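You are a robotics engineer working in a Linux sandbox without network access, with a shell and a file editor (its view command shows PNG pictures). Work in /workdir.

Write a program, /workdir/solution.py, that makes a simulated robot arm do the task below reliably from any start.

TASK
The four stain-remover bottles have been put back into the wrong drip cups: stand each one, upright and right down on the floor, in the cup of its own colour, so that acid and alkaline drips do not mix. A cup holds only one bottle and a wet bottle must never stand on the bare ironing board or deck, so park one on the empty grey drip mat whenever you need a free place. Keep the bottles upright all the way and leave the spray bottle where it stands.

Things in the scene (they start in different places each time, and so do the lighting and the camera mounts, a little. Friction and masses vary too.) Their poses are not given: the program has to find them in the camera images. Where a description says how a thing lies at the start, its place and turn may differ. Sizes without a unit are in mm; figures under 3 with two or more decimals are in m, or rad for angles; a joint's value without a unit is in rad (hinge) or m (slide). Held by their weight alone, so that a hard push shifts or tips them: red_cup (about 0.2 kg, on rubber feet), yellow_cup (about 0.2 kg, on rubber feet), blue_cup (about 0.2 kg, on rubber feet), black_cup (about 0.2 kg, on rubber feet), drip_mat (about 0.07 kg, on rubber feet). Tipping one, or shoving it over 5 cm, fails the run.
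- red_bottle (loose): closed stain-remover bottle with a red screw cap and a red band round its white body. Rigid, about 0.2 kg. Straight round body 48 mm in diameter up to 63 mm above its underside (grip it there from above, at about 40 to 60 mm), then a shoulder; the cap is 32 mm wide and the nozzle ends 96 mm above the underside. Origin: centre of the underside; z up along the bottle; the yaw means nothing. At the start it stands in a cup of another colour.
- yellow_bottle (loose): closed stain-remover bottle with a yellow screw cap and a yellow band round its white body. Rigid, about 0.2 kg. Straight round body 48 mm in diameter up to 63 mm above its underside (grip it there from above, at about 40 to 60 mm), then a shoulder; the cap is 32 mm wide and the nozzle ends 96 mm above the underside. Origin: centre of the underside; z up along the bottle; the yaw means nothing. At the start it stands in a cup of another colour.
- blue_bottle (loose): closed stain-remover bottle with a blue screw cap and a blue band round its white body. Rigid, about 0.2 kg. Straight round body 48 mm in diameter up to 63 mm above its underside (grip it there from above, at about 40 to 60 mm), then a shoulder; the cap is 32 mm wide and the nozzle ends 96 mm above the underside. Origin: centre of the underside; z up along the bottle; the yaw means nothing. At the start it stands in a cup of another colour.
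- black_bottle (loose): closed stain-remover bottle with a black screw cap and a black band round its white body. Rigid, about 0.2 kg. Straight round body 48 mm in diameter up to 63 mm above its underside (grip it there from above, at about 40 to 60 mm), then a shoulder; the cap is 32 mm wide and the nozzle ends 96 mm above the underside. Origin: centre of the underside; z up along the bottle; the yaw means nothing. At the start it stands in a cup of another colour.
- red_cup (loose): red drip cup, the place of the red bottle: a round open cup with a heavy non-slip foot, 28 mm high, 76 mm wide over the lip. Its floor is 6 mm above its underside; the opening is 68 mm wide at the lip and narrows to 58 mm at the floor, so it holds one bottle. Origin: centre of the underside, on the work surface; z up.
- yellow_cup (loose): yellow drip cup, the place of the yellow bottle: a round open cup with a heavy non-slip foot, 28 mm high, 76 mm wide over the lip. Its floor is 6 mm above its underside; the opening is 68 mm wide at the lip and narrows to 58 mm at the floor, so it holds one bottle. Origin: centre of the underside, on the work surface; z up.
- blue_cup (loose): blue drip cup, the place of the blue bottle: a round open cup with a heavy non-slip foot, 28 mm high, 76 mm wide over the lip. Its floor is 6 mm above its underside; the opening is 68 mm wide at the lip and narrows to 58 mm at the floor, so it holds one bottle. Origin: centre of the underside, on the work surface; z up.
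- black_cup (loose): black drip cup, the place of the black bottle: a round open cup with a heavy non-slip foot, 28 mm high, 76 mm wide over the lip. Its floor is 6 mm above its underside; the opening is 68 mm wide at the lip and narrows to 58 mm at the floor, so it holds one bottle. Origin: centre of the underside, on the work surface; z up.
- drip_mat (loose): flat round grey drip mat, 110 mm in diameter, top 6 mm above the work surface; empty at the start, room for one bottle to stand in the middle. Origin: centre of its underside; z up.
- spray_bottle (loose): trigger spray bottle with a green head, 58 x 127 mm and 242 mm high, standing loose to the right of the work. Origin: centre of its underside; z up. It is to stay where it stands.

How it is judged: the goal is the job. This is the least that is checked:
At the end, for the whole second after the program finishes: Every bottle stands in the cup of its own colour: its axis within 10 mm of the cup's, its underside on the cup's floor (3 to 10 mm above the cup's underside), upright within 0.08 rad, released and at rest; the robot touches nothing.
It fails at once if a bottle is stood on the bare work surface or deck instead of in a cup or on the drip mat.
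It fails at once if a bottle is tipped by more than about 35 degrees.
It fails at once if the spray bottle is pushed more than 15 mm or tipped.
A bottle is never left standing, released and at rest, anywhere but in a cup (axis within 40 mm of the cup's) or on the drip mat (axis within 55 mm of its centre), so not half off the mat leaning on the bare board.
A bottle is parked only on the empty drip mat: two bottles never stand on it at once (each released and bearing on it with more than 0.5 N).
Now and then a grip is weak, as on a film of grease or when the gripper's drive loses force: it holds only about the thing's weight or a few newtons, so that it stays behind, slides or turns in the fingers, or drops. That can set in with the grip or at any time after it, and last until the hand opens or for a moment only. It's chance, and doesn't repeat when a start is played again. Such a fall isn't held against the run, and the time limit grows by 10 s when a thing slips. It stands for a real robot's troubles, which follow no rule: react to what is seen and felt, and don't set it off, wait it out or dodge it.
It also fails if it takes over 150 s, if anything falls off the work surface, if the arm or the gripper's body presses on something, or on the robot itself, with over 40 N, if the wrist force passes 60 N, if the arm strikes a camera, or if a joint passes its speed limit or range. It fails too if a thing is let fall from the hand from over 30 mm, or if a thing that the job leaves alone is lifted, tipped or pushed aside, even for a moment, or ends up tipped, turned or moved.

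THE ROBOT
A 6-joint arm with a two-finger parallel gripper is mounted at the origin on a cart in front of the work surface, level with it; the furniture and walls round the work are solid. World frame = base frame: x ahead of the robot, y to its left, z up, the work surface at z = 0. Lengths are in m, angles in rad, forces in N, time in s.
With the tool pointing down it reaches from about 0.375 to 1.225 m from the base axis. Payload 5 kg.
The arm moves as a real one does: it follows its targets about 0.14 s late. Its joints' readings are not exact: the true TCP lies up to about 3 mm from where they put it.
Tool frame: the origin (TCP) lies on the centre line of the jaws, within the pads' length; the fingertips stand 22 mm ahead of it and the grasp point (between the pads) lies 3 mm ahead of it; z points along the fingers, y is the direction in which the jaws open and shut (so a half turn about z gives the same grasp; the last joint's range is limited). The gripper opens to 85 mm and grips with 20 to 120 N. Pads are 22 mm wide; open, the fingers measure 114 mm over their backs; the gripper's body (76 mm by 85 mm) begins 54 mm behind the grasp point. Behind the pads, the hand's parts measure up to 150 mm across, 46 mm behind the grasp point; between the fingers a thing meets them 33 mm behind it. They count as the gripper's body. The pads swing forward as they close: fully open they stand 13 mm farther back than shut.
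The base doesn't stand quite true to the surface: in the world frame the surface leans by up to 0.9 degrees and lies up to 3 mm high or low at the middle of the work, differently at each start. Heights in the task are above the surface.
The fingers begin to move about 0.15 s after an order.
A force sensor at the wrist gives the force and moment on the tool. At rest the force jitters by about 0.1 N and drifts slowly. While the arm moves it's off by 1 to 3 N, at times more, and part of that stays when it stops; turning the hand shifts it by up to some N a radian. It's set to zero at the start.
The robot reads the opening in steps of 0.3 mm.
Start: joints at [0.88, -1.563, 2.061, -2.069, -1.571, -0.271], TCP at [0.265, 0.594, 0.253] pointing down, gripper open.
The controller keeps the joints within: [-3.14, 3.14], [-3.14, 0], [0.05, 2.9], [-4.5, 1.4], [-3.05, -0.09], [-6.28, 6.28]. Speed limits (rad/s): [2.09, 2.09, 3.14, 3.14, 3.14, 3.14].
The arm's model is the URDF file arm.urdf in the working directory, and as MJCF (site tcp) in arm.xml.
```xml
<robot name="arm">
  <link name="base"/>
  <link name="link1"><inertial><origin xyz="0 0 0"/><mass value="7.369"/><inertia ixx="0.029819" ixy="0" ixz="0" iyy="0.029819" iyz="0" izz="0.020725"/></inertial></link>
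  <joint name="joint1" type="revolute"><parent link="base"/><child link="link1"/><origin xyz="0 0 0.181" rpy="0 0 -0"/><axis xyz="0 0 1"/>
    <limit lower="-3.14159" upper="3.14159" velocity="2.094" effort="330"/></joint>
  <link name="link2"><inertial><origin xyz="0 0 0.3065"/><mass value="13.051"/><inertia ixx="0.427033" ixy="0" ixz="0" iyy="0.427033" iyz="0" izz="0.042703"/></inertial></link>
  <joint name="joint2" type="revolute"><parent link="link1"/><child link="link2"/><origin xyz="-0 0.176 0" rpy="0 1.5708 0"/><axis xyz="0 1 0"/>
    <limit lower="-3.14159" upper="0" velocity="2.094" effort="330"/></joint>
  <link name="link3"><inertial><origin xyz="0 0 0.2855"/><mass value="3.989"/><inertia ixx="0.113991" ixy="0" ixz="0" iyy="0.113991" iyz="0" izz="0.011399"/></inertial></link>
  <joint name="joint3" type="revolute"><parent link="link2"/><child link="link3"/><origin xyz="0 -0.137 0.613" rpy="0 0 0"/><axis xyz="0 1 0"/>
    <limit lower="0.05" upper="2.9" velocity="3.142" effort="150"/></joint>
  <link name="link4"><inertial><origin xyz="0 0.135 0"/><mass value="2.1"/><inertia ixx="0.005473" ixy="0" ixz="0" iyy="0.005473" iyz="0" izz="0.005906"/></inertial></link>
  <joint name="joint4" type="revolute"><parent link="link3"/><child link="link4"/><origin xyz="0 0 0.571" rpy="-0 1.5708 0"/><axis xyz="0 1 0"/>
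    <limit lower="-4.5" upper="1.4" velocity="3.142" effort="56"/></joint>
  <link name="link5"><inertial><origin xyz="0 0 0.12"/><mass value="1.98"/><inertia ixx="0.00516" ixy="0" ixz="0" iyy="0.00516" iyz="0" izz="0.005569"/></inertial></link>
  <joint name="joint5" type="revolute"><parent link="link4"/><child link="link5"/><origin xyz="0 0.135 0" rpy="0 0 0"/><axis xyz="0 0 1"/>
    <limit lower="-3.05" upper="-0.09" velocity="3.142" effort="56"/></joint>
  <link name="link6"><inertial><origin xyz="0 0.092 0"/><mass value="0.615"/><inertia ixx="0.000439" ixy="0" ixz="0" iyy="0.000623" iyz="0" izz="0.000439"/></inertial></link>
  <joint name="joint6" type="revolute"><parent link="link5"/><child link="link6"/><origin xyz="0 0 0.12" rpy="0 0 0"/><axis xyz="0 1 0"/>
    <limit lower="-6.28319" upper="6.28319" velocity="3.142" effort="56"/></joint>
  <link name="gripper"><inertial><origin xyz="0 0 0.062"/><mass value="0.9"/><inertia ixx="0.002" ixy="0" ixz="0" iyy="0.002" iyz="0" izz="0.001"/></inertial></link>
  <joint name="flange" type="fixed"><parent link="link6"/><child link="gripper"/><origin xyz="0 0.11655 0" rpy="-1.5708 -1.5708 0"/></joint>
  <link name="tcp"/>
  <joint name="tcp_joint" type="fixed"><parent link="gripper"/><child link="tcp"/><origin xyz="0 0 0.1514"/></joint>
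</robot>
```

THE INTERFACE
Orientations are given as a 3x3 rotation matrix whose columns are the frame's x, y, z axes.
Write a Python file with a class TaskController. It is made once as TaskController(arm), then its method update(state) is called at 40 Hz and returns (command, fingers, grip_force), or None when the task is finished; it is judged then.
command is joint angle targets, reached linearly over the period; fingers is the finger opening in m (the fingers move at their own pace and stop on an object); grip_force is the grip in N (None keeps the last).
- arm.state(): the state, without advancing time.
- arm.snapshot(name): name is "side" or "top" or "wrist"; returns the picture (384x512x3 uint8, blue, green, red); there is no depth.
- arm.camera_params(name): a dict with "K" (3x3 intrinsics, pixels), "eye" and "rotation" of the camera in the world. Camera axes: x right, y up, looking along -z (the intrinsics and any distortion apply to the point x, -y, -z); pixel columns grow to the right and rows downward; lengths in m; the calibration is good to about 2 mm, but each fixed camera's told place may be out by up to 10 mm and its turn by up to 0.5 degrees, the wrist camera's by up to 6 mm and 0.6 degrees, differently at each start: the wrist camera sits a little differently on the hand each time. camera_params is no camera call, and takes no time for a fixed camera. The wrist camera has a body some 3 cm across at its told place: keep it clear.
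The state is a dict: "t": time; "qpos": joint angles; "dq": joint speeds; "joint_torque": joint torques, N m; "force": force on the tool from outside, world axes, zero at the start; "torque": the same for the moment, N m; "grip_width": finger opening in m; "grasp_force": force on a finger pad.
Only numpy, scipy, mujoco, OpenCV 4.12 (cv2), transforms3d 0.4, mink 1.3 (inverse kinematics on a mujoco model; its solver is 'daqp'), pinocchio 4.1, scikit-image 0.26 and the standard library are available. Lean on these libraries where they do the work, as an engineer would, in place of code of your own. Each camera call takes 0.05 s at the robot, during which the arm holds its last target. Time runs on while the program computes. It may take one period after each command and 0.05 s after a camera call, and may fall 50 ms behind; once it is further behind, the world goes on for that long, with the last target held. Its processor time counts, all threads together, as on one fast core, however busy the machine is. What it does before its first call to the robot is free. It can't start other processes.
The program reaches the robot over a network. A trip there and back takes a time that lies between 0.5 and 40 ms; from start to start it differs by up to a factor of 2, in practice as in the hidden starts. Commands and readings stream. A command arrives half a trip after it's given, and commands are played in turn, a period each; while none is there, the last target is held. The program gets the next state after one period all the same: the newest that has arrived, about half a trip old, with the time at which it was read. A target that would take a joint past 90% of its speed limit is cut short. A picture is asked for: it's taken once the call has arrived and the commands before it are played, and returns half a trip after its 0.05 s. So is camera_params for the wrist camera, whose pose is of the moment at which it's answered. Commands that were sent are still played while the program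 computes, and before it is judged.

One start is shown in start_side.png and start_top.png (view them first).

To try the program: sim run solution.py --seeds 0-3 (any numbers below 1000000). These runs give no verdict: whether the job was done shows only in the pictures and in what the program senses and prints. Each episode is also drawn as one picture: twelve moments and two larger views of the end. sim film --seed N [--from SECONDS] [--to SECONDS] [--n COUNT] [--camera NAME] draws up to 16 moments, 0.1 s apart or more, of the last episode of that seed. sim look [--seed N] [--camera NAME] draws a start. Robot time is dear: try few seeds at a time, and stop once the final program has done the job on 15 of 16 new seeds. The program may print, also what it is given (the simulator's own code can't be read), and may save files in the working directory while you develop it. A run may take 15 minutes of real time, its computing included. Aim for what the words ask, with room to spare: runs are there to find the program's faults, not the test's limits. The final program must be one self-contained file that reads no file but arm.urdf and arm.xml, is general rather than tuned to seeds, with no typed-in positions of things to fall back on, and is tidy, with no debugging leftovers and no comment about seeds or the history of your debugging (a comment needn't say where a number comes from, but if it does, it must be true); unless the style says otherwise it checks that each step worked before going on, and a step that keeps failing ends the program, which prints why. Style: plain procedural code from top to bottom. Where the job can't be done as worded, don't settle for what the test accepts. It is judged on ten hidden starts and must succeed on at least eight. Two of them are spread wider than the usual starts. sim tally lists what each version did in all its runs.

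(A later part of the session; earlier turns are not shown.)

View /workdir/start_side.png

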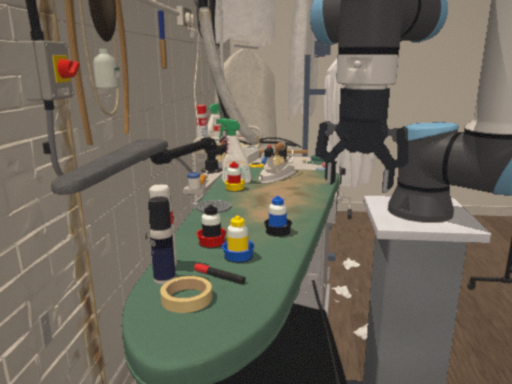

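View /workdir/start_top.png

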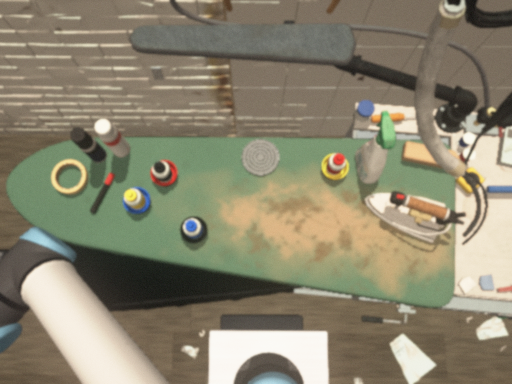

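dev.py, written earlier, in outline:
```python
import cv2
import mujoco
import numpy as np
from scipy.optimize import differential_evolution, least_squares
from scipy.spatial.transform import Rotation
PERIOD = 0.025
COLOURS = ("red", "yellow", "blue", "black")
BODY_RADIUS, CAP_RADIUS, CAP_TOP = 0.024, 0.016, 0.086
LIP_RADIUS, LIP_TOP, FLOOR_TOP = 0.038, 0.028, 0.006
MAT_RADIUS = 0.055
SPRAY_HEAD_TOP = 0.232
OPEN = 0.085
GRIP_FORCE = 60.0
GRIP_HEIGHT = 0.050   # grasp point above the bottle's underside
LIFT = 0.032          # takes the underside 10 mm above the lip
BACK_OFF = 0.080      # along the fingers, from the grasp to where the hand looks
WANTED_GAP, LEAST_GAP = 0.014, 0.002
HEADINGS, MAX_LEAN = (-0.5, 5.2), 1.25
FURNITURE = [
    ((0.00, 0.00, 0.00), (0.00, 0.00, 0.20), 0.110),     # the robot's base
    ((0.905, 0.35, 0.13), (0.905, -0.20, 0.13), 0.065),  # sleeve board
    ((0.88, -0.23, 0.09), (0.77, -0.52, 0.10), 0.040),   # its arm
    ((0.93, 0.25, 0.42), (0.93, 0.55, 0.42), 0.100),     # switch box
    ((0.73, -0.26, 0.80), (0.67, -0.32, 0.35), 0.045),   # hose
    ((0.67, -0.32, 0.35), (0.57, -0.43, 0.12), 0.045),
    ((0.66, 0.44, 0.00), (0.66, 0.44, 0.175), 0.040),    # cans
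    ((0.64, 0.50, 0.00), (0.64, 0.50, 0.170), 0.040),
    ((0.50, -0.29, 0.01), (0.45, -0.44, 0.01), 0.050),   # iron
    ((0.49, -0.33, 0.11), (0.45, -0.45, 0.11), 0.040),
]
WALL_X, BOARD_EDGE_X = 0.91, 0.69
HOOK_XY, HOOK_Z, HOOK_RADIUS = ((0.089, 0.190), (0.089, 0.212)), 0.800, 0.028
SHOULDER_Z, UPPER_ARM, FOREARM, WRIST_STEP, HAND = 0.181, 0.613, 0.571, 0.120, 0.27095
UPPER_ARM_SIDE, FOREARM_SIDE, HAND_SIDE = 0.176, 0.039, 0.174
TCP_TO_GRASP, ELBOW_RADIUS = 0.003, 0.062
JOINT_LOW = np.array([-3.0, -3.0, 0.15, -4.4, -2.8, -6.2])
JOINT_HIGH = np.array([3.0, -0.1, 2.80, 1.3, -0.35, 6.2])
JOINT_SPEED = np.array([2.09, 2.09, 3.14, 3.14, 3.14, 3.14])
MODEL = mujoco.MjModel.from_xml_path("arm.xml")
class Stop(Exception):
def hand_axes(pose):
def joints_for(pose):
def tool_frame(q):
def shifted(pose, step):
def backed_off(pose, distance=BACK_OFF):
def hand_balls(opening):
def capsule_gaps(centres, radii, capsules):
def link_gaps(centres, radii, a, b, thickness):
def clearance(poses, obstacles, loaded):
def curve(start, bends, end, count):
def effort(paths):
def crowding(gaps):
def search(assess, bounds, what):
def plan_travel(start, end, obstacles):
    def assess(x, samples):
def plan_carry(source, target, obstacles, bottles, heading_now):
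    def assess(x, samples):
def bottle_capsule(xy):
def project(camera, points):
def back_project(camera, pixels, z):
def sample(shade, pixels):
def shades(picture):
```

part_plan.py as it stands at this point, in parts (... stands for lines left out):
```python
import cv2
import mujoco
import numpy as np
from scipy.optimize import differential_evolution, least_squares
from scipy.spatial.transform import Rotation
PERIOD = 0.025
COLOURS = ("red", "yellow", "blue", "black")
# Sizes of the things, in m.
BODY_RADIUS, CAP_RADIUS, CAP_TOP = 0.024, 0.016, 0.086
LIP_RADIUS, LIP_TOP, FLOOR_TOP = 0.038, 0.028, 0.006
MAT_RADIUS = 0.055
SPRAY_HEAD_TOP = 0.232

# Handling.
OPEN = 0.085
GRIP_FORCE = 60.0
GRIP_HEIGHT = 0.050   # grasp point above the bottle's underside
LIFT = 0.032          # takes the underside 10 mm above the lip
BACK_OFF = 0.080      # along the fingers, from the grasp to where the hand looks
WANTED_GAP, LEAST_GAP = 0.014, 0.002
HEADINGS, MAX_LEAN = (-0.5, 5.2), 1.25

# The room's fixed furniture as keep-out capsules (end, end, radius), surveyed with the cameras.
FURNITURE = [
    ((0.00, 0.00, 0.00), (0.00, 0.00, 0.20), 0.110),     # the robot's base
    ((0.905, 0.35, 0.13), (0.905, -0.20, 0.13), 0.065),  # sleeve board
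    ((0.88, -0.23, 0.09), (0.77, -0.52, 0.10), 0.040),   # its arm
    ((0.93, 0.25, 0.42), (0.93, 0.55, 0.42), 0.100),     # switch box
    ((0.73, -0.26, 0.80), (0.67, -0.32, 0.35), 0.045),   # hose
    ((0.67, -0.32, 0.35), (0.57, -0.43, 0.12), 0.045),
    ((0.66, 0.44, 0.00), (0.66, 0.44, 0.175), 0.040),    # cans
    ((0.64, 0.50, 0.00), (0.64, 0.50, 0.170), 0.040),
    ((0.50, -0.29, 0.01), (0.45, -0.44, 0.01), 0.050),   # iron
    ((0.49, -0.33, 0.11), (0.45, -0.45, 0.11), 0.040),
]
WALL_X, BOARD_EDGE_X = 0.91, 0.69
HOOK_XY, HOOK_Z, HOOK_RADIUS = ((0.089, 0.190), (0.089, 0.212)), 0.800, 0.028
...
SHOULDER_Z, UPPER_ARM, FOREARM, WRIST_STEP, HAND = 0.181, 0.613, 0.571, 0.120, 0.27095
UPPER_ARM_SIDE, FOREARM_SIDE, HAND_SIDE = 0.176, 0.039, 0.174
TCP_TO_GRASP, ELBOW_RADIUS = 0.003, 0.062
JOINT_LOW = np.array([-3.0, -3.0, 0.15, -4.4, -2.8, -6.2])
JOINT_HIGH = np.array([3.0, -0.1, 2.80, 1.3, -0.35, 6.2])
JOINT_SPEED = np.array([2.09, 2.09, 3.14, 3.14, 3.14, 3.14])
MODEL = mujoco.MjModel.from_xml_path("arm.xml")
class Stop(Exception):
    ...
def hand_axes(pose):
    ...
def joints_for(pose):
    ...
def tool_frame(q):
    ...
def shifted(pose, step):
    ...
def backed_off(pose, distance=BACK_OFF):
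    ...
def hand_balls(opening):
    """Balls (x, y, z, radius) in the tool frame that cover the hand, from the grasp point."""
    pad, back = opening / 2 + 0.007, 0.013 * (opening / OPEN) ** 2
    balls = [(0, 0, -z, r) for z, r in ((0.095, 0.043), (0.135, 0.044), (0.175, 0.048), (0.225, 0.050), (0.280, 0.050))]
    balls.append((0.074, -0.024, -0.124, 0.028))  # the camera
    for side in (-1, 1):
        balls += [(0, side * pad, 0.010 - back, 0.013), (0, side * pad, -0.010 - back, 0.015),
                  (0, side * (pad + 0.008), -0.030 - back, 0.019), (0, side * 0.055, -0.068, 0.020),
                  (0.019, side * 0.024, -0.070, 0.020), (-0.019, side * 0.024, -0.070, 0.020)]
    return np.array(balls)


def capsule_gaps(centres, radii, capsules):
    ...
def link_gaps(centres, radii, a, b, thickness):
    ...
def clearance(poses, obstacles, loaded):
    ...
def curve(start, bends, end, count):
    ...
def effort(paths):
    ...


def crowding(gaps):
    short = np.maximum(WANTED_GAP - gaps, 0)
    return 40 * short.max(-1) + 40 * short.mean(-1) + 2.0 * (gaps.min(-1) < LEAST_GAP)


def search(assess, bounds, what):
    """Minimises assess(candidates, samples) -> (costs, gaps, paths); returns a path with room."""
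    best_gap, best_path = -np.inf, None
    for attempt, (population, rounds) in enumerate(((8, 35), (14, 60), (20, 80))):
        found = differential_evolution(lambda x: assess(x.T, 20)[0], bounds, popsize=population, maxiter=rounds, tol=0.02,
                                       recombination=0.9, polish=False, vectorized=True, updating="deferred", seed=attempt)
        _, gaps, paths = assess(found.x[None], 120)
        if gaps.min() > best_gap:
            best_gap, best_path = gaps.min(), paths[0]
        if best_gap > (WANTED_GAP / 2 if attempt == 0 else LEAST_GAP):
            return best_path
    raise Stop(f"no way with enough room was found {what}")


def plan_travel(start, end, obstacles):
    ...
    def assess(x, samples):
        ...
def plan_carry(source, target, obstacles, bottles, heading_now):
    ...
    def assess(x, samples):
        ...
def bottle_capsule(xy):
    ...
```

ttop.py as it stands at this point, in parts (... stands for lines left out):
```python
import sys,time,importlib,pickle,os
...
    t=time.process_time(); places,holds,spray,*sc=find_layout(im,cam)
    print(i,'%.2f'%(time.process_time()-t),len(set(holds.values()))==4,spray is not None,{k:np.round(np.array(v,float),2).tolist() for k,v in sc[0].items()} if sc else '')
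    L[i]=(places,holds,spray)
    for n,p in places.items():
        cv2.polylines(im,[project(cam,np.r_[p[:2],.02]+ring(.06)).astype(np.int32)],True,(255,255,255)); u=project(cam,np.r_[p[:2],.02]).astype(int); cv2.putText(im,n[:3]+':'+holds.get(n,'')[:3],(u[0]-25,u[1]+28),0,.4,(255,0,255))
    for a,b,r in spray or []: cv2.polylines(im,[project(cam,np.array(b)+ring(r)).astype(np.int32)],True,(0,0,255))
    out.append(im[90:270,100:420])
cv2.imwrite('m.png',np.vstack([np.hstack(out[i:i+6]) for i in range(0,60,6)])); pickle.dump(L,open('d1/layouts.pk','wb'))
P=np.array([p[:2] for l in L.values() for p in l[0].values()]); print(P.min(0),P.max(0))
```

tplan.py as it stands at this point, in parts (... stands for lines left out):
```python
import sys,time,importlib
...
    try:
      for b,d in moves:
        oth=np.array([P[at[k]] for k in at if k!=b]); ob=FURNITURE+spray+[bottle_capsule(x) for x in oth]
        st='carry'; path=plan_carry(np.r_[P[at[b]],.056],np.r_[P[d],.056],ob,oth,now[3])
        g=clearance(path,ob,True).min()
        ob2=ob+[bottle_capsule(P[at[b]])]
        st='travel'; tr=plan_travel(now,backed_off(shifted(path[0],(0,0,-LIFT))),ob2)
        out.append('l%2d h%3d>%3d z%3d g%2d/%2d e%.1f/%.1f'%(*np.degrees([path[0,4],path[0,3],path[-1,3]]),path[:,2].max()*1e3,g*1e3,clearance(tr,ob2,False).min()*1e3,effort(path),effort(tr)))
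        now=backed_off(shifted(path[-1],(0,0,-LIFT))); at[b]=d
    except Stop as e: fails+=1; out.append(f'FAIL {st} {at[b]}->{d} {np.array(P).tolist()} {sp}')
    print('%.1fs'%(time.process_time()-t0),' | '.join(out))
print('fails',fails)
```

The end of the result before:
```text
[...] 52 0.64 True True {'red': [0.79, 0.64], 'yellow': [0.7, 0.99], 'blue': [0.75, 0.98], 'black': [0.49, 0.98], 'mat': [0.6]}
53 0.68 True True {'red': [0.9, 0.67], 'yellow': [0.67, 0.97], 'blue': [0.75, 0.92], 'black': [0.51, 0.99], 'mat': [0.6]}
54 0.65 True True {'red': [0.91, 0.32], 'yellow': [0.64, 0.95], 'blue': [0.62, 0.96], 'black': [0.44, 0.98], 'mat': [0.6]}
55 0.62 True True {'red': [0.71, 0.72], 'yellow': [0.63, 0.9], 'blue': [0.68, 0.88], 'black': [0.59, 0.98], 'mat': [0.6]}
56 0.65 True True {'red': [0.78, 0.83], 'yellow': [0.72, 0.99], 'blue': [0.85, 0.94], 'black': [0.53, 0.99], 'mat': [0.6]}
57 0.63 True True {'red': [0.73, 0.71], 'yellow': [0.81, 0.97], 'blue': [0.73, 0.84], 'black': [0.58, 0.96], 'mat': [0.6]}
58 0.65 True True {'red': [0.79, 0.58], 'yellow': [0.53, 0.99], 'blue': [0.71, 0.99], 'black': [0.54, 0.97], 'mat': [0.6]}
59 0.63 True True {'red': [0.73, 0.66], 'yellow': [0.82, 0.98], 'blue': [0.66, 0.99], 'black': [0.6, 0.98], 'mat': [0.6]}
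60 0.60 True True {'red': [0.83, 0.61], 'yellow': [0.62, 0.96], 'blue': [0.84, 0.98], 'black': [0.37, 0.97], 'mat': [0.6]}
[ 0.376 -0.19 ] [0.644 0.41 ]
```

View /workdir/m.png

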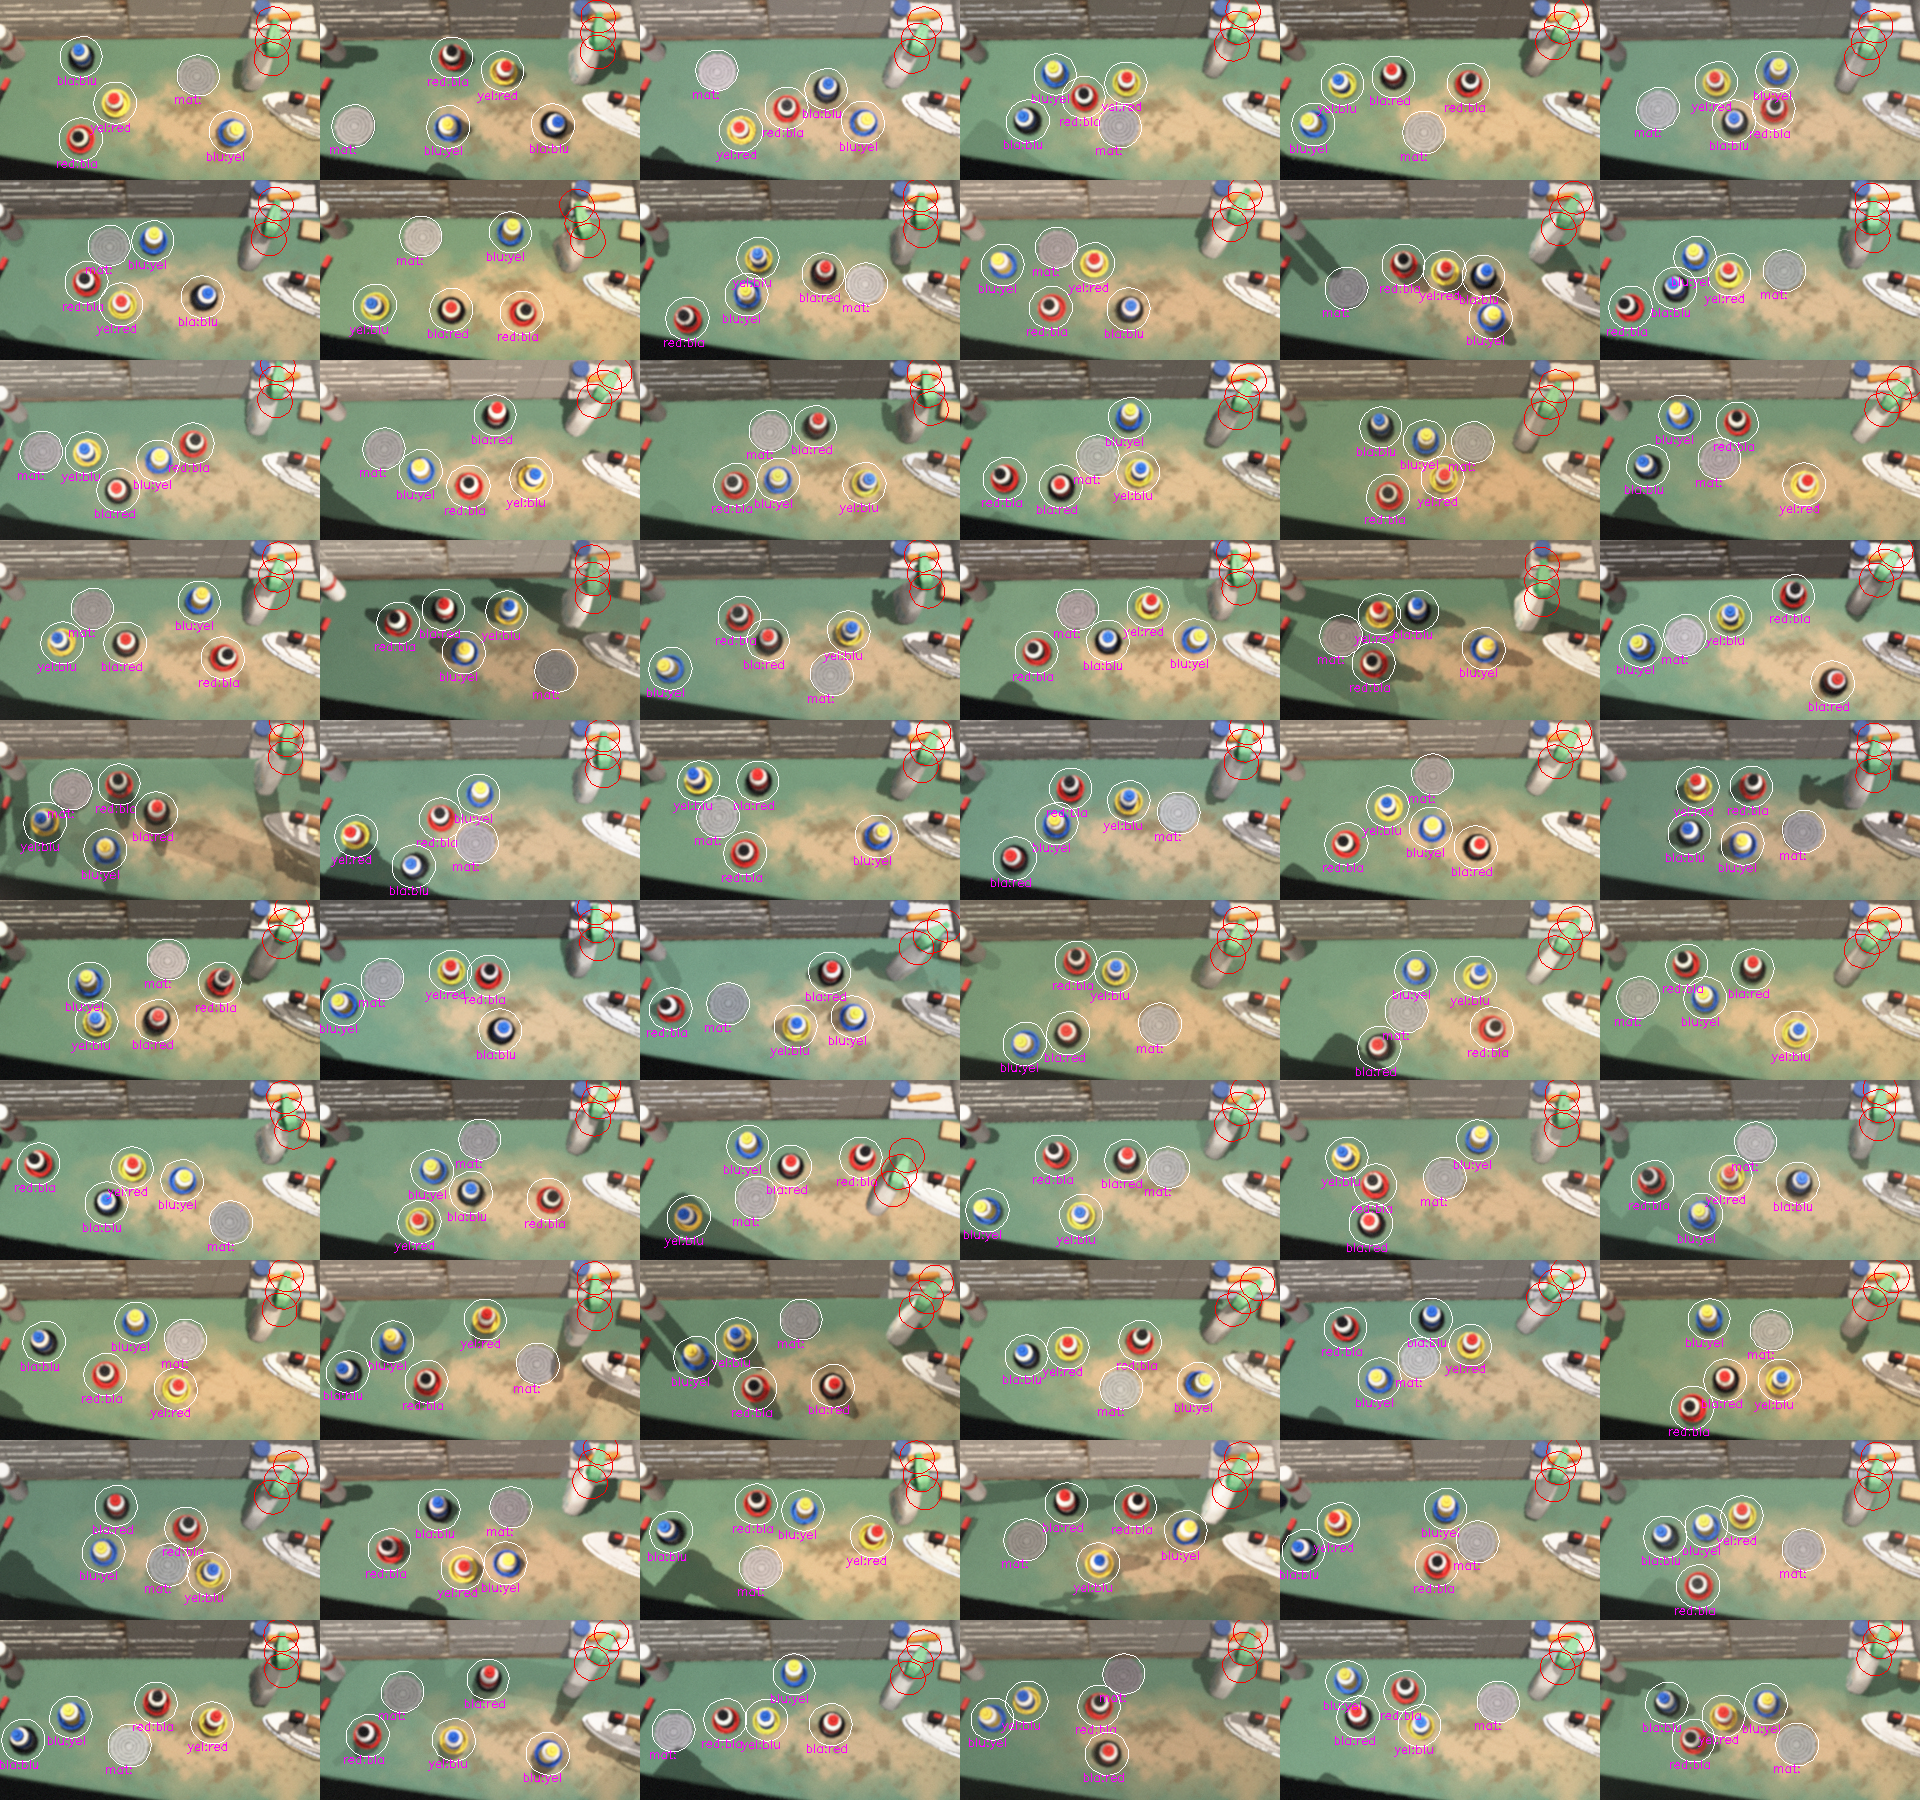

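```bash
cd /workdir; python - <<'E'
s=open('part_plan.py').read()
s=s.replace("""OPEN = 0.085
GRIP_FORCE = 60.0
GRIP_HEIGHT = 0.050   # grasp point above the bottle's underside
LIFT = 0.032          # takes the underside 10 mm above the lip
""","""OPEN, FULL_OPEN = 0.072, 0.085
GRIP_FORCE = 60.0
GRIP_HEIGHT = 0.050   # grasp point above the bottle's underside
LIFT = 0.031          # takes the underside 9 mm above the lip
""").replace("(opening / OPEN) ** 2","(opening / FULL_OPEN) ** 2")
s=s[:s.index("def search(")]+'''def search(assess, bounds, first_guesses, what):
    """Minimises assess(candidates, samples) -> (costs, gaps, paths); returns a path with room."""
    low, high = np.array(bounds).T
    best_gap, best_path = -np.inf, None
    for attempt, (population, rounds) in enumerate(((80, 30), (140, 50), (200, 70))):
        random = np.random.default_rng(attempt)
        guesses = np.clip(first_guesses(random, population), low, high)
        found = differential_evolution(lambda x: assess(x.T, 20)[0], bounds, init=guesses, maxiter=rounds, tol=0.02,
                                       recombination=0.9, polish=False, vectorized=True, updating="deferred", seed=random)
        _, gaps, paths = assess(found.x[None], 120)
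        if gaps.min() > best_gap:
            best_gap, best_path = gaps.min(), paths[0]
        if best_gap > (WANTED_GAP / 2 if attempt == 0 else LEAST_GAP):
            return best_path
    raise Stop(f"no way with enough room was found {what}")


def plan_travel(start, end, obstacles):
    """A path for the empty hand."""
    def assess(x, samples):
        paths = curve(start, x.reshape(-1, 2, 5), end, samples)
        allowance = tight_ends @ np.linspace((1, 0), (0, 1), samples).T ** 4
        gaps = clearance(paths, obstacles, False) + allowance
        return effort(paths) + crowding(gaps), gaps, paths

    def first_guesses(random, count):
        return random.uniform(*np.array(bounds).T, (count, 10)) * random.uniform(0, 1, (count, 1))

    tight_ends = np.maximum(WANTED_GAP - clearance(np.array([start, end]), obstacles, False), 0)
    _, gaps, paths = assess(np.zeros((1, 10)), 120)
    if gaps.min() > 0.9 * WANTED_GAP:
        return paths[0]
    bounds = [(-0.2, 0.25), (-0.2, 0.2), (-0.05, 0.25), (-1.2, 1.2), (-0.4, 0.7)] * 2
    return search(assess, bounds, first_guesses, "for the empty hand")


def way_in_gaps(grasps, obstacles):
    """Room for the open hand between each grasp and its backed-off pose."""
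    return clearance(np.stack([backed_off(grasps, share * BACK_OFF) for share in (0, 0.5, 1)]), obstacles, False).min(0)


def grasp_room(point, obstacles):
    """Room to come in, grip and lift at a grasp point, for each of LEANS and HEADINGS."""
    lean, heading = np.meshgrid(LEANS, HEADINGS, indexing="ij")
    grasps = np.concatenate([np.broadcast_to(point, lean.shape + (3,)), heading[..., None], lean[..., None]], -1)
    return np.minimum(way_in_gaps(grasps, obstacles), clearance(shifted(grasps, (0, 0, LIFT)), obstacles, True))


def plan_carry(source, target, obstacles, bottles, heading_now):
    """A low path between two grasp points, raised by LIFT. It also settles the lean, which the
    grasp fixes for the whole way, and the headings at which the hand comes in and backs out."""
    def assess(x, samples):
        ends = np.stack([np.c_[np.tile(point, (len(x), 1)), x[:, 1 + i], x[:, 0]] for i, point in enumerate((source, target))], 1)
        bends = np.concatenate([x[:, 3:].reshape(-1, 2, 4), np.zeros((len(x), 2, 1))], -1)
        raised = shifted(ends, (0, 0, LIFT))
        paths = curve(raised[:, 0], bends, raised[:, 1], samples)
        gaps = np.concatenate([clearance(paths, obstacles, True), way_in_gaps(ends, obstacles)], 1)
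        apart = np.linalg.norm(paths[:, :, None, :2] - bottles, axis=-1).min(-1)
        costs = (effort(paths) + crowding(gaps) + 0.6 * x[:, 0] + 0.05 * np.abs(x[:, 1] - heading_now)
                 + 5 * bends[:, :, 2].mean(1) + 30 * np.maximum(0.08 - apart, 0).mean(1))
        return costs, gaps, paths

    def first_guesses(random, count):
        liking = [np.exp(np.minimum(room, WANTED_GAP) / 0.003) + 1e-30 for room in rooms]
        by_lean = liking[0].max(1) * liking[1].max(1)
        rows = random.choice(len(LEANS), count, p=by_lean / by_lean.sum())
        headings = [[random.choice(HEADINGS, p=end[row] / end[row].sum()) for end in liking] for row in rows]
        bends = random.uniform(*np.array(bend * 2).T, (count, 8)) * random.uniform(0, 1, (count, 1))
        return np.c_[np.c_[LEANS[rows], headings] + random.normal(0, 0.02, (count, 3)), bends]

    rooms = [grasp_room(point, obstacles) for point in (source, target)]
    bend = [(-0.25, 0.25), (-0.25, 0.25), (0, 0.16), (-1.2, 1.2)]
    bounds = [LEANS[[0, -1]], HEADINGS[[0, -1]], HEADINGS[[0, -1]]] + bend * 2
    return search(assess, bounds, first_guesses, "to carry the bottle")


def bottle_capsules(positions):
    return [((x, y, 0.0), (x, y, top), radius) for x, y, *_ in positions for top, radius in ((0.058, 0.027), (0.087, 0.018))]
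'''
s=s.replace("HEADINGS, MAX_LEAN = (-0.5, 5.2), 1.25","HEADINGS, LEANS = np.linspace(-0.5, 5.2, 40), np.linspace(0.2, 1.25, 20)")
open('part_plan.py','w').write(s)
E
cat part_plan.py part_see.py > dev.py
cat > tplan.py <<'E'
import sys,time,importlib,pickle
S=importlib.import_module(sys.argv[1]); globals().update(vars(S))
L=pickle.load(open('d1/layouts.pk','rb')); fails=0
def cycle(at,b):
    at=dict(at); mv=[]; free='mat'; who=b
    while True:
        mv.append((who,at[who],free,[at[k] for k in at if k!=who])); at[who],free=free,at[who]
        if free=='mat': return mv
        who=free
for ep in range(int(sys.argv[2]),int(sys.argv[3])):
    P,holds,spray=L[ep]; at={b:c for c,b in holds.items()}
    now=np.array([.68,.1,.25,3.14,.6]); t0=time.process_time(); out=[]
    G=lambda n:np.r_[P[n][:2],.056]
    try:
     while any(k!=v for k,v in at.items()):
      def room(b):
        return min(min(np.minimum(*[grasp_room(G(e),FURNITURE+spray+bottle_capsules([P[x] for x in o])).max(1) for e in (s,d)]).max(),.02) for w,s,d,o in cycle(at,b))
      rs={b:room(b) for b in at if at[b]!=b}; out.append(str([int(v*1e3) for v in rs.values()]))
      for b,s,d,o in cycle(at,max(rs,key=rs.get)):
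        oth=np.array([P[k][:2] for k in o]); ob=FURNITURE+spray+bottle_capsules(oth)
        st='carry'; path=plan_carry(G(s),G(d),ob,oth,now[3])
        g=min(clearance(path,ob,True).min(),way_in_gaps(shifted(path[[0,-1]],(0,0,-LIFT)),ob).min())
        ob2=ob+bottle_capsules([P[s]])
        st='travel'; tr=plan_travel(now,backed_off(shifted(path[0],(0,0,-LIFT))),ob2)
        out.append('l%2d h%3d>%3d z%3d g%2d/%2d'%(*np.degrees([path[0,4],path[0,3],path[-1,3]]),path[:,2].max()*1e3,g*1e3,clearance(tr,ob2,False).min()*1e3))
        now=backed_off(shifted(path[-1],(0,0,-LIFT))); at[b]=d
    except Stop as e: fails+=1; out.append(f'FAIL {st} {s}->{d}')
    print(ep,'%.1fs'%(time.process_time()-t0),'|'.join(out))
E
export OMP_NUM_THREADS=1; for a in 1 16 31 46; do python tplan.py dev $a $((a+15)) > d1/o$a.txt & done; wait; cat d1/o{1,16,31,46}.txt
```

```text
1 2.9s [20, 20, 20, 20]|l61 h183>228 z119 g13/15|l57 h193>181 z 88 g14/15|l47 h207>181 z 88 g14/15|l50 h 63> 67 z 89 g15/18|l21 h143>174 z 91 g14/13
2 3.0s [20, 20, 20, 20]|l52 h222>166 z 90 g14/15|l21 h171>192 z 90 g13/14|l53 h186>216 z 88 g19/13|l51 h207>169 z 87 g19/16|l51 h167>210 z 90 g14/24
3 3.0s [20, 20, 20, 20]|l42 h177>156 z 88 g15/21|l54 h173>194 z 88 g14/14|l62 h 62>171 z 92 g12/13|l40 h177>200 z 89 g13/16|l27 h185>155 z 88 g14/13
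4 2.9s [20, 20, 20, 20]|l46 h144>136 z 87 g13/20|l40 h136>147 z 88 g13/14|l29 h171>181 z 88 g15/14|l50 h185>219 z 87 g14/13|l55 h 94>174 z114 g13/16
5 3.1s [20, 20, 20, 20]|l50 h179>153 z 87 g14/21|l30 h163>175 z 88 g14/14|l50 h162>150 z 88 g14/15|[20, 20]|l51 h148>143 z 88 g15/14|l54 h164>163 z 87 g23/14|l68 h168>258 z 99 g13/15
6 3.0s [8, 8, 8, 8]|l66 h 57>146 z128 g11/12|l37 h144>136 z 90 g14/14|l33 h141>156 z 88 g14/14|l47 h165>197 z 88 g10/14|l48 h188>166 z 87 g 9/14
7 2.9s [20, 18, 18, 18]|l43 h183>221 z 88 g15/20|l53 h193>210 z 87 g14/14|l53 h 54>134 z 90 g14/15|l33 h163>153 z 89 g14/14|l37 h144>178 z 93 g19/14
8 3.0s [20, 20, 20, 20]|l42 h174>149 z 89 g14/16|l52 h163>204 z 87 g17/15|l52 h136>152 z 88 g16/18|[20, 20]|l52 h171>135 z 88 g14/18|l51 h231>179 z 87 g14/15|l20 h175>172 z 88 g13/13
9 3.4s [20, 20, 20, 20]|l70 h266> 24 z115 g11/12|l65 h217>160 z130 g14/14|l34 h207>197 z 88 g14/14|[20, 20]|l35 h194>206 z 93 g14/15|l47 h181>177 z 87 g14/13|l69 h 33> 81 z 87 g15/10
10 2.7s [20, 20, 20, 20]|l54 h181>230 z 87 g20/16|l53 h175>188 z 89 g14/14|l48 h124>153 z103 g14/12|l49 h158>142 z105 g14/13|l45 h132>142 z 88 g15/15
11 2.8s [17, 20, 20, 17]|l51 h177>165 z 98 g14/21|l37 h120>159 z 91 g14/14|l39 h163>164 z 88 g14/14|l34 h172>172 z 90 g17/14|l44 h184>185 z 87 g15/14
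12 3.4s [20, 20, 20, 20]|l62 h163>207 z134 g13/13|l62 h151>163 z125 g14/13|l38 h166>156 z 87 g15/15|l45 h173>173 z 90 g15/14|l53 h 65>  0 z112 g13/13
13 3.1s [16, 20, 20, 16]|l42 h172>148 z 89 g16/14|l39 h184>193 z 87 g15/22|l42 h148>189 z 91 g14/21|[16, 16]|l42 h202>147 z 88 g15/21|l54 h171>193 z103 g13/14|l56 h143>171 z113 g14/18
14 3.4s [20, 20, 20, 20]|l48 h169>171 z 87 g14/21|l50 h224>179 z 87 g18/16|l35 h179>171 z 88 g14/14|[20, 20]|l35 h172>182 z 87 g13/14|l46 h183>171 z 87 g13/16|l46 h167>174 z 87 g13/16
15 3.4s [20, 20, 20, 20]|l52 h179>210 z 87 g13/21|l56 h 49>159 z112 g12/14|l25 h166>158 z 88 g14/15|[20, 20]|l32 h169>139 z 90 g13/14|l47 h147>176 z 87 g16/14|l47 h159>146 z 87 g14/14
16 2.7s [20, 20, 20, 20]|l48 h177>217 z 88 g14/14|l53 h187>172 z 88 g14/17|l53 h176>181 z 87 g15/19|[20, 20]|l38 h164>180 z 87 g15/12|l36 h175>148 z 88 g14/14|l37 h162>195 z 87 g15/24
17 2.6s [20, 20, 20, 20]|l56 h175>214 z140 g13/21|l68 h 81> 99 z 89 g15/14|l42 h113>139 z 88 g16/13|l29 h145>160 z 89 g14/15|l26 h179>190 z 91 g16/19
18 2.6s [20, 20, 20, 20]|l40 h171>173 z 90 g13/13|l35 h152>161 z 88 g17/16|l39 h132>154 z121 g 9/14|l42 h177>147 z 89 g14/15|l42 h185>180 z 87 g14/14
19 2.7s [20, 20, 20, 20]|l38 h200>129 z 87 g14/14|l41 h166>205 z 87 g14/16|l41 h161>166 z 88 g14/20|[20, 20]|l42 h177>162 z 87 g15/22|l42 h212>181 z107 g12/14|l26 h173>187 z 87 g13/15
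20 3.5s [20, 20, 20, 20]|l51 h153>220 z151 g14/12|l34 h211>179 z 88 g18/14|l52 h 41> 76 z 92 g12/14|[20, 20]|l47 h 21> 53 z 90 g15/14|l43 h154>179 z 87 g17/14|l57 h 64> 87 z 88 g16/13
21 2.9s [20, 20, 20, 20]|l42 h168>144 z 87 g16/12|l41 h148>156 z 89 g16/20|l42 h155>148 z 88 g13/22|[20, 20]|l43 h181>164 z 88 g15/16|l57 h156>205 z114 g13/15|l61 h209>163 z118 g14/15
22 3.0s [20, 20, 20, 20]|l47 h178>154 z 88 g16/16|l51 h223>179 z125 g13/18|l49 h239>241 z 87 g14/14|l49 h165>236 z 90 g14/12|l40 h218>183 z 89 g15/14
23 2.9s [20, 20, 20, 20]|l53 h200>183 z 88 g13/14|l51 h207>167 z 88 g14/15|l42 h190>210 z 97 g13/17|l36 h196>194 z 88 g15/14|l42 h187>140 z 88 g16/13
24 3.4s [20, 20, 20, 20]|l46 h228>184 z 87 g13/14|l32 h148>216 z 97 g15/13|l49 h185> 56 z 88 g14/19|[20, 20]|l40 h133>163 z 87 g14/14|l45 h161> 90 z 91 g15/15|l45 h151>162 z 90 g14/13
25 3.3s [20, 20, 20, 20]|l26 h181>183 z 87 g14/21|l33 h166>170 z 89 g14/16|l38 h145>170 z 92 g13/16|[20, 20]|l43 h163>154 z 89 g14/13|l70 h 90> 77 z 92 g11/13|l54 h143>169 z 87 g14/15
26 2.6s [20, 20, 20, 20]|l45 h181>156 z 87 g15/21|l49 h162>182 z 88 g15/16|l47 h180>169 z 93 g13/14|l61 h192> 59 z 88 g13/14|l71 h 72>105 z 88 g14/19
27 3.5s [20, 20, 20, 20]|l63 h126> 87 z 87 g14/21|l55 h138>158 z 89 g15/14|l40 h171>149 z 87 g14/14|[20, 20]|l41 h143>159 z 87 g14/13|l38 h208>136 z 99 g11/15|l41 h177>212 z 88 g16/14
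28 3.8s [20, 18, 18, 20]|l27 h166>199 z 93 g15/21|l56 h185>139 z 89 g15/14|l61 h201>171 z120 g13/13|[18, 18]|l27 h175>191 z 88 g18/15|l53 h -9>-28 z 90 g15/14|l66 h 35> 76 z 88 g15/14
29 3.5s [20, 20, 20, 20]|l51 h190>260 z 89 g16/14|l60 h 83>177 z 95 g14/15|l40 h147>155 z 89 g20/14|[20, 20]|l35 h160>142 z 87 g14/20|l40 h144>153 z 87 g14/14|l41 h149>155 z 88 g14/14
30 2.7s [20, 18, 18, 18]|l30 h164>160 z 87 g15/21|l26 h159>164 z 88 g14/14|l48 h154>151 z 87 g14/17|l49 h200>180 z 87 g14/14|l49 h186>197 z103 g13/20
31 3.0s [20, 20, 20, 20]|l23 h202>204 z 88 g14/15|l46 h175>201 z 87 g15/14|l44 h209>159 z 88 g14/14|[20, 20]|l60 h118>230 z 88 g13/14|l51 h197>190 z 88 g15/16|l34 h188>182 z 87 g17/15
32 3.1s [20, 20, 20, 20]|l41 h174>145 z 95 g13/21|l27 h150>150 z 90 g16/14|l52 h 51>-13 z 88 g15/15|l52 h100>269 z132 g11/13|l43 h148>154 z 88 g13/13
33 3.2s [20, 20, 20, 20]|l50 h150>171 z 88 g13/13|l49 h197>150 z 89 g15/15|l44 h160>176 z 88 g15/14|[20, 20]|l48 h173>165 z 87 g15/13|l47 h184>170 z 87 g14/17|l43 h170>179 z 92 g15/22
34 3.2s [20, 15, 15, 20]|l43 h150>186 z 97 g18/15|l56 h188>224 z 87 g15/23|l55 h200>184 z 87 g15/13|[15, 15]|l38 h180>170 z 87 g14/16|l61 h168> 61 z 88 g14/14|l71 h 50>183 z140 g13/14
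35 4.6s [14, 17, 17, 14]|l59 h220> 92 z 93 g14/13|l25 h151>133 z 87 g14/14|l45 h155>166 z 88 g15/13|[14, 14]|l60 h 83> 90 z 87 g15/13|l66 h205> 77 z109 g14/14|l63 h 91>144 z 87 g16/15
36 3.1s [20, 20, 20, 20]|l44 h155>151 z 87 g15/19|l25 h157>169 z 87 g15/15|l45 h151>216 z153 g13/14|[20, 20]|l49 h190>149 z156 g13/15|l45 h132>168 z 88 g14/15|l46 h152>129 z 89 g13/14
37 2.6s [20, 20, 20, 20]|l56 h127> 82 z126 g11/16|l45 h109>125 z 88 g14/14|l34 h138>151 z 88 g14/15|l55 h204>197 z 94 g14/14|l71 h 49> 79 z 88 g13/11
38 2.6s [13, 13, 13, 13]|l34 h192>190 z 88 g14/14|l62 h208> 43 z 95 g10/13|l59 h202>183 z 87 g15/15|l42 h170>156 z 87 g14/14|l42 h205>170 z 87 g13/13
39 3.1s [16, 19, 19, 16]|l55 h180>214 z 87 g15/14|l55 h223>181 z 88 g15/14|l49 h180>149 z 87 g16/20|[16, 16]|l49 h202>171 z 91 g12/14|l32 h171>217 z 87 g15/14|l48 h171>166 z 88 g16/22
40 3.0s [20, 20, 20, 20]|l30 h178>189 z 92 g15/13|l30 h188>164 z 87 g15/12|l25 h181>164 z 89 g14/13|[20, 20]|l56 h143> 45 z 87 g14/13|l57 h156>188 z 87 g16/13|l56 h 37>158 z 98 g10/14
41 4.5s [13, 20, 20, 13]|l33 h167>158 z 88 g14/14|l31 h175>182 z 87 g14/14|l34 h171>189 z 88 g14/16|[13, 13]|l45 h157>172 z 87 g14/13|l59 h164>151 z 87 g14/15|l71 h 60>101 z 91 g 7/15
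42 3.2s [20, 20, 20, 20]|l41 h185>216 z 87 g15/15|l42 h202>170 z 88 g14/14|l55 h177>209 z 87 g14/14|l58 h192>191 z 89 g14/15|l28 h182>162 z 87 g14/13
43 2.5s [20, 20, 20, 20]|l48 h183>182 z 90 g14/21|l49 h152>193 z 89 g14/13|l46 h145>143 z 89 g22/14|l39 h141>165 z 88 g15/17|l39 h184>141 z 90 g15/18
44 2.7s [20, 20, 20, 20]|l51 h179>203 z 87 g17/21|l52 h228>195 z 88 g14/15|l33 h192>189 z 88 g17/16|l50 h149>132 z 87 g14/13|l52 h221>142 z113 g12/14
45 3.1s [20, 20, 20, 20]|l53 h177>227 z 89 g14/18|l53 h209>175 z 88 g14/14|l38 h172>149 z 89 g15/15|[20, 20]|l33 h157>156 z 88 g16/20|l42 h156>142 z 87 g14/15|l45 h232>167 z105 g14/15
46 2.9s [20, 20, 20, 20]|l47 h178>153 z 87 g21/21|l36 h169>173 z 88 g16/15|l37 h 86>181 z 89 g 9/11|l52 h193>220 z118 g13/17|l54 h200>168 z101 g14/14
47 3.2s [20, 20, 20, 20]|l38 h151>146 z 89 g14/14|l35 h180>140 z128 g13/13|l58 h182> 59 z 92 g13/17|l50 h224>184 z 88 g13/13|l38 h167>159 z 87 g15/14
48 3.1s [15, 20, 20, 15]|l41 h168>186 z 87 g15/21|l39 h157>141 z 88 g14/20|l22 h139>155 z 88 g15/14|[15, 15]|l62 h196> 62 z 95 g15/15|l61 h152>170 z 88 g15/14|l49 h201>172 z 87 g14/14
49 3.8s [20, 13, 13, 20]|l44 h178>165 z 88 g14/21|l25 h160>141 z 88 g17/14|l59 h219>238 z 88 g13/14|[13, 13]|l54 h 97> 86 z 87 g15/13|l64 h214> 58 z110 g13/13|l60 h220>215 z 88 g13/14
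50 3.0s [20, 20, 20, 20]|l47 h179>224 z 93 g16/13|l49 h166>181 z 87 g14/15|l49 h181>159 z 87 g13/13|l39 h164>151 z 88 g15/14|l26 h152>162 z 87 g13/13
51 2.7s [20, 20, 20, 20]|l52 h217>172 z 87 g16/14|l39 h225>163 z 91 g14/15|l39 h176>225 z 89 g14/26|l55 h127> 64 z100 g14/14|l53 h155>121 z 87 g19/15
52 3.3s [20, 20, 20, 20]|l41 h182>184 z 88 g15/17|l23 h179>159 z 87 g14/15|l42 h177>159 z 87 g17/13|[20, 20]|l48 h159>158 z 87 g14/16|l54 h273>198 z 91 g17/14|l53 h180>278 z110 g11/16
53 4.1s [20, 20, 20, 20]|l46 h168>183 z 87 g14/21|l45 h162>153 z 88 g14/15|l32 h153>178 z 87 g14/16|l52 h 41>-24 z 87 g14/14|l54 h 47> 30 z109 g13/13
54 2.6s [9, 10, 9, 9]|l30 h177>159 z 87 g14/21|l35 h170>165 z 87 g14/16|l40 h183>189 z 89 g15/15|l61 h195>166 z 91 g11/11|l64 h198>138 z 87 g14/11
55 2.6s [20, 20, 20, 20]|l50 h179>156 z 88 g15/21|l29 h164>147 z 88 g16/14|l42 h160>175 z100 g14/15|l51 h156>197 z 91 g14/15|l56 h186>248 z119 g 9/14
56 3.2s [20, 20, 20, 20]|l48 h179>158 z 87 g18/15|l53 h 47> 16 z 92 g14/15|l28 h163>193 z 88 g14/13|[20, 20]|l47 h166>159 z 87 g14/14|l49 h196>180 z 87 g16/16|l38 h209>184 z 90 g13/15
57 3.0s [20, 20, 20, 20]|l48 h174>154 z 88 g14/15|l41 h154>181 z 98 g13/14|l49 h152>179 z136 g15/15|[20, 20]|l49 h163>151 z 90 g16/14|l42 h229>184 z 88 g16/16|l48 h155>227 z 87 g14/13
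58 2.8s [20, 20, 20, 20]|l33 h182>161 z 88 g14/21|l51 h164>206 z 88 g14/18|l51 h233>139 z 89 g16/21|[20, 20]|l33 h172>187 z 87 g14/14|l46 h143>160 z 88 g14/12|l51 h 57> 36 z 91 g13/14
59 3.8s [20, 20, 20, 20]|l27 h180>209 z 87 g15/17|l53 h118>109 z 87 g14/14|l49 h193>128 z143 g10/16|[20, 20]|l44 h124>200 z 89 g13/14|l46 h145>121 z108 g14/16|l24 h206>204 z 88 g13/13
60 4.1s [20, 20, 20, 20]|l50 h192>161 z109 g 2/14|l50 h164>170 z 88 g14/15|l38 h168>163 z 87 g14/14|l34 h180>199 z 89 g19/19|l50 h175>140 z122 g12/14
```

```bash
cd /workdir; cat > part_move.py <<'E'


# ---------------------------------------------------------------- moving
# The steps are generators that yield one command a period. `run` holds what they share.

def wait(run, seconds):
    for _ in range(round(seconds / PERIOD)):
        yield joints_for(run.pose), run.fingers, GRIP_FORCE


def follow(run, path, speed, alarm=lambda: False):
    """Runs along the path with smooth ramps. Brakes and returns False as soon as alarm() is true."""
    slowest = np.abs(np.diff(joints_for(path), axis=0) / (0.5 * JOINT_SPEED)).max(1)
    steps = np.maximum(slowest, np.linalg.norm(np.diff(path[:, :3], axis=0), axis=1) / speed)
    clock = np.r_[0, np.cumsum(steps + 1e-9)]
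    cruise = max(int(np.ceil(clock[-1] / PERIOD)), 6)
    rates = np.convolve(np.ones(cruise), np.hanning(min(cruise + 8, 22))[1:-1])
    rates *= clock[-1] / rates.sum()
    done, braking = 0.0, []
    for rate in rates:
        if braking or alarm():
            braking.append(rate)
            rate = braking[0] * (1 - len(braking) / 4)
        done += rate
        run.pose = np.array([np.interp(done, clock, column) for column in path.T])
        yield from wait(run, PERIOD)
        if len(braking) == 3:
            break
    return not braking


def line(run, end, speed, alarm=lambda: False):
    return (yield from follow(run, np.linspace(run.pose, end, 30), speed, alarm))


def pass_the_hook(run):
    """Swings left until the elbow is beside the ceiling hook, reaches out, and swings back with
    the elbow in front of the hook, where it then stays."""
    def polar(pose):
        return np.r_[np.hypot(*pose[:2]), np.arctan2(pose[1], pose[0]), pose[2:]]

    for corner in ((0.65, 1.79, 0.25, 2.1, 0), (0.88, 1.72, 0.25, 2.9, 0), (0.87, 0.80, 0.27, 3.4, 0.2)):
        radius, bearing, *rest = np.linspace(polar(run.pose), corner, 40).T
        yield from follow(run, np.column_stack([radius * np.cos(bearing), radius * np.sin(bearing), *rest]), 0.7)
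E
cat > part_probe.py <<'E'
import pickle,types,time
class TaskController:
    def __init__(s,arm): s.run=types.SimpleNamespace(arm=arm,fingers=OPEN); s.g=s.go(s.run)
    def update(s,st): s.run.state=st; return next(s.g,None)
    def go(s,run):
        arm=run.arm; cp=lambda n:(lambda c:(c['K'],c['eye'],c['rotation']))(arm.camera_params(n))
        p,R=tool_frame(run.state['qpos']); run.pose=np.r_[p,np.arctan2(R[1,0],R[0,0]),0]
        top=arm.snapshot('top'); tc=cp('top'); t=time.process_time(); P,holds,spray,_=find_layout(top,tc); print(time.process_time()-t,arm.state()['t'])
        D=dict(top=top,tc=tc,P=P,holds=holds,views=[])
        def snap():
            yield from wait(run,.35)
            D['views'].append((arm.snapshot('wrist'),cp('wrist'),arm.state()['qpos'],run.pose)); print(run.state['t'],run.state['force'])
            pickle.dump(D,open('d1/v_%d.pk'%(tc[1][0]*1e5),'wb'))
        yield from pass_the_hook(run)
        ob=FURNITURE+spray+bottle_capsules([P[c] for c in COLOURS])
        for v in ((.70,.28,.25,3.55,.55),(.70,.06,.24,2.85,.6)):
            yield from follow(run,plan_travel(run.pose,np.array(v),ob),.45); yield from snap()
        for c in COLOURS:
            oth=np.array([P[k] for k in COLOURS if k!=c])
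            path=plan_carry(np.r_[P[c],.056],np.r_[P['mat'],.056],FURNITURE+spray+bottle_capsules(oth),oth,run.pose[3])
            yield from follow(run,plan_travel(run.pose,backed_off(shifted(path[0],(0,0,-LIFT+.01))),ob),.45); yield from snap()
E
cat part_plan.py part_see.py part_move.py > dev.py; cat dev.py part_probe.py > probe.py
python - <<'E'
from dev import *
print(clearance(np.array([(.70,.28,.25,3.55,.55),(.70,.06,.24,2.85,.6),(.87*np.cos(.8),.87*np.sin(.8),.27,3.4,.2)]),FURNITURE,False))
C=np.linspace((0.88, 1.72, 0.25, 2.9, 0), (0.87, 0.80, 0.27, 3.4, 0.2),12); p=np.c_[C[:,0]*np.cos(C[:,1]),C[:,0]*np.sin(C[:,1]),C[:,2:]]
print(clearance(p,FURNITURE,False).round(3), joints_for(p)[:,0].round(2), joints_for(np.array([.65*np.cos(1.79),.65*np.sin(1.79),.25,2.1,0])))
E
```

```text
[-0.03220271  0.00857394 -0.01389228]
[-0.043 -0.094 -0.1   -0.103 -0.103 -0.101 -0.096 -0.042 -0.039 -0.033
 -0.025 -0.014] [1.52 1.43 1.34 1.25 1.16 1.08 0.99 0.9  0.82 0.74 0.66 0.58] [ 1.51900287 -1.56299001  2.06155241 -2.06935873 -1.57079633 -0.58099713]
```

```bash
cd /workdir; sed -i 's/((0.65, 1.79, 0.25, 2.1, 0), (0.88, 1.72, 0.25, 2.9, 0), (0.87, 0.80, 0.27, 3.4, 0.2))/((0.65, 1.79, 0.25, 3.2, 0), (0.87, 1.70, 0.22, 4.6, 0.6), (0.85, 0.92, 0.24, 3.9, 0.7))/' part_move.py
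python - <<'E'
from dev import *
np.set_printoptions(precision=3,suppress=True,linewidth=200)
cs=((0.65, 1.151, 0.25, 1.151, 0),(0.65, 1.79, 0.25, 3.2, 0), (0.87, 1.70, 0.22, 4.6, 0.6), (0.85, 0.92, 0.24, 3.9, 0.7))
for a,b in zip(cs,cs[1:]):
    C=np.linspace(a,b,10); p=np.c_[C[:,0]*np.cos(C[:,1]),C[:,0]*np.sin(C[:,1]),C[:,2:]]; q=joints_for(p)
    print(clearance(p,FURNITURE,False), q[:,0], .613*np.cos(q[:,1]))
for v in [(.68,.25,.2,3.5,.7),(.66,.26,.2,3.6,.75),(.66,.26,.18,3.6,.7),(.68,.05,.2,2.8,.7),(.67,.05,.2,2.7,.7),(.66,.05,.18,2.7,.65)]:
    v=np.array(v); x,y,z=hand_axes(v); print(v,clearance(v[None],FURNITURE,False),v[:3]+.074*x-.123*z, plan_travel(p[-1],v,FURNITURE)[::30].round(2).tolist() if v[1]>.2 else '')
E
```

```text
[-0.305 -0.309 -0.313 -0.314 -0.315 -0.315 -0.313 -0.31  -0.307 -0.302] [0.88  0.951 1.022 1.093 1.164 1.235 1.306 1.377 1.448 1.519] [0.005 0.005 0.005 0.005 0.005 0.005 0.005 0.005 0.005 0.005]
[-0.302 -0.277 -0.248 -0.213 -0.174 -0.131 -0.041 -0.005  0.044  0.079] [1.519 1.492 1.471 1.455 1.446 1.445 1.449 1.46  1.474 1.493] [0.005 0.031 0.062 0.098 0.138 0.18  0.225 0.27  0.316 0.359]
[0.079 0.079 0.079 0.079 0.079 0.079 0.079 0.079 0.079 0.079] [1.493 1.407 1.321 1.235 1.149 1.064 0.978 0.893 0.807 0.722] [0.359 0.36  0.36  0.361 0.362 0.362 0.363 0.363 0.364 0.365]
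[0.68 0.25 0.2  3.5  0.7 ] [-0.069] [0.701 0.258 0.342] [[0.51, 0.68, 0.24, 3.9, 0.7], [0.54, 0.58, 0.24, 3.82, 0.68], [0.56, 0.52, 0.23, 3.74, 0.66], [0.6, 0.42, 0.22, 3.64, 0.66]]
[0.66 0.26 0.2  3.6  0.75] [-0.05] [0.687 0.273 0.34 ] [[0.51, 0.68, 0.24, 3.9, 0.7], [0.56, 0.57, 0.23, 3.85, 0.71], [0.58, 0.49, 0.23, 3.81, 0.75], [0.61, 0.4, 0.23, 3.74, 0.78]]
[0.66 0.26 0.18 3.6  0.7 ] [-0.039] [0.68  0.27  0.322] [[0.51, 0.68, 0.24, 3.9, 0.7], [0.54, 0.59, 0.23, 3.81, 0.68], [0.57, 0.48, 0.21, 3.72, 0.68], [0.61, 0.37, 0.2, 3.65, 0.69]]
[0.68 0.05 0.2  2.8  0.7 ] [0.01] [0.701 0.042 0.342] 
[0.67 0.05 0.2  2.7  0.7 ] [0.027] [0.69  0.04  0.342] 
[0.66 0.05 0.18 2.7  0.65] [0.047] [0.674 0.043 0.323]
```

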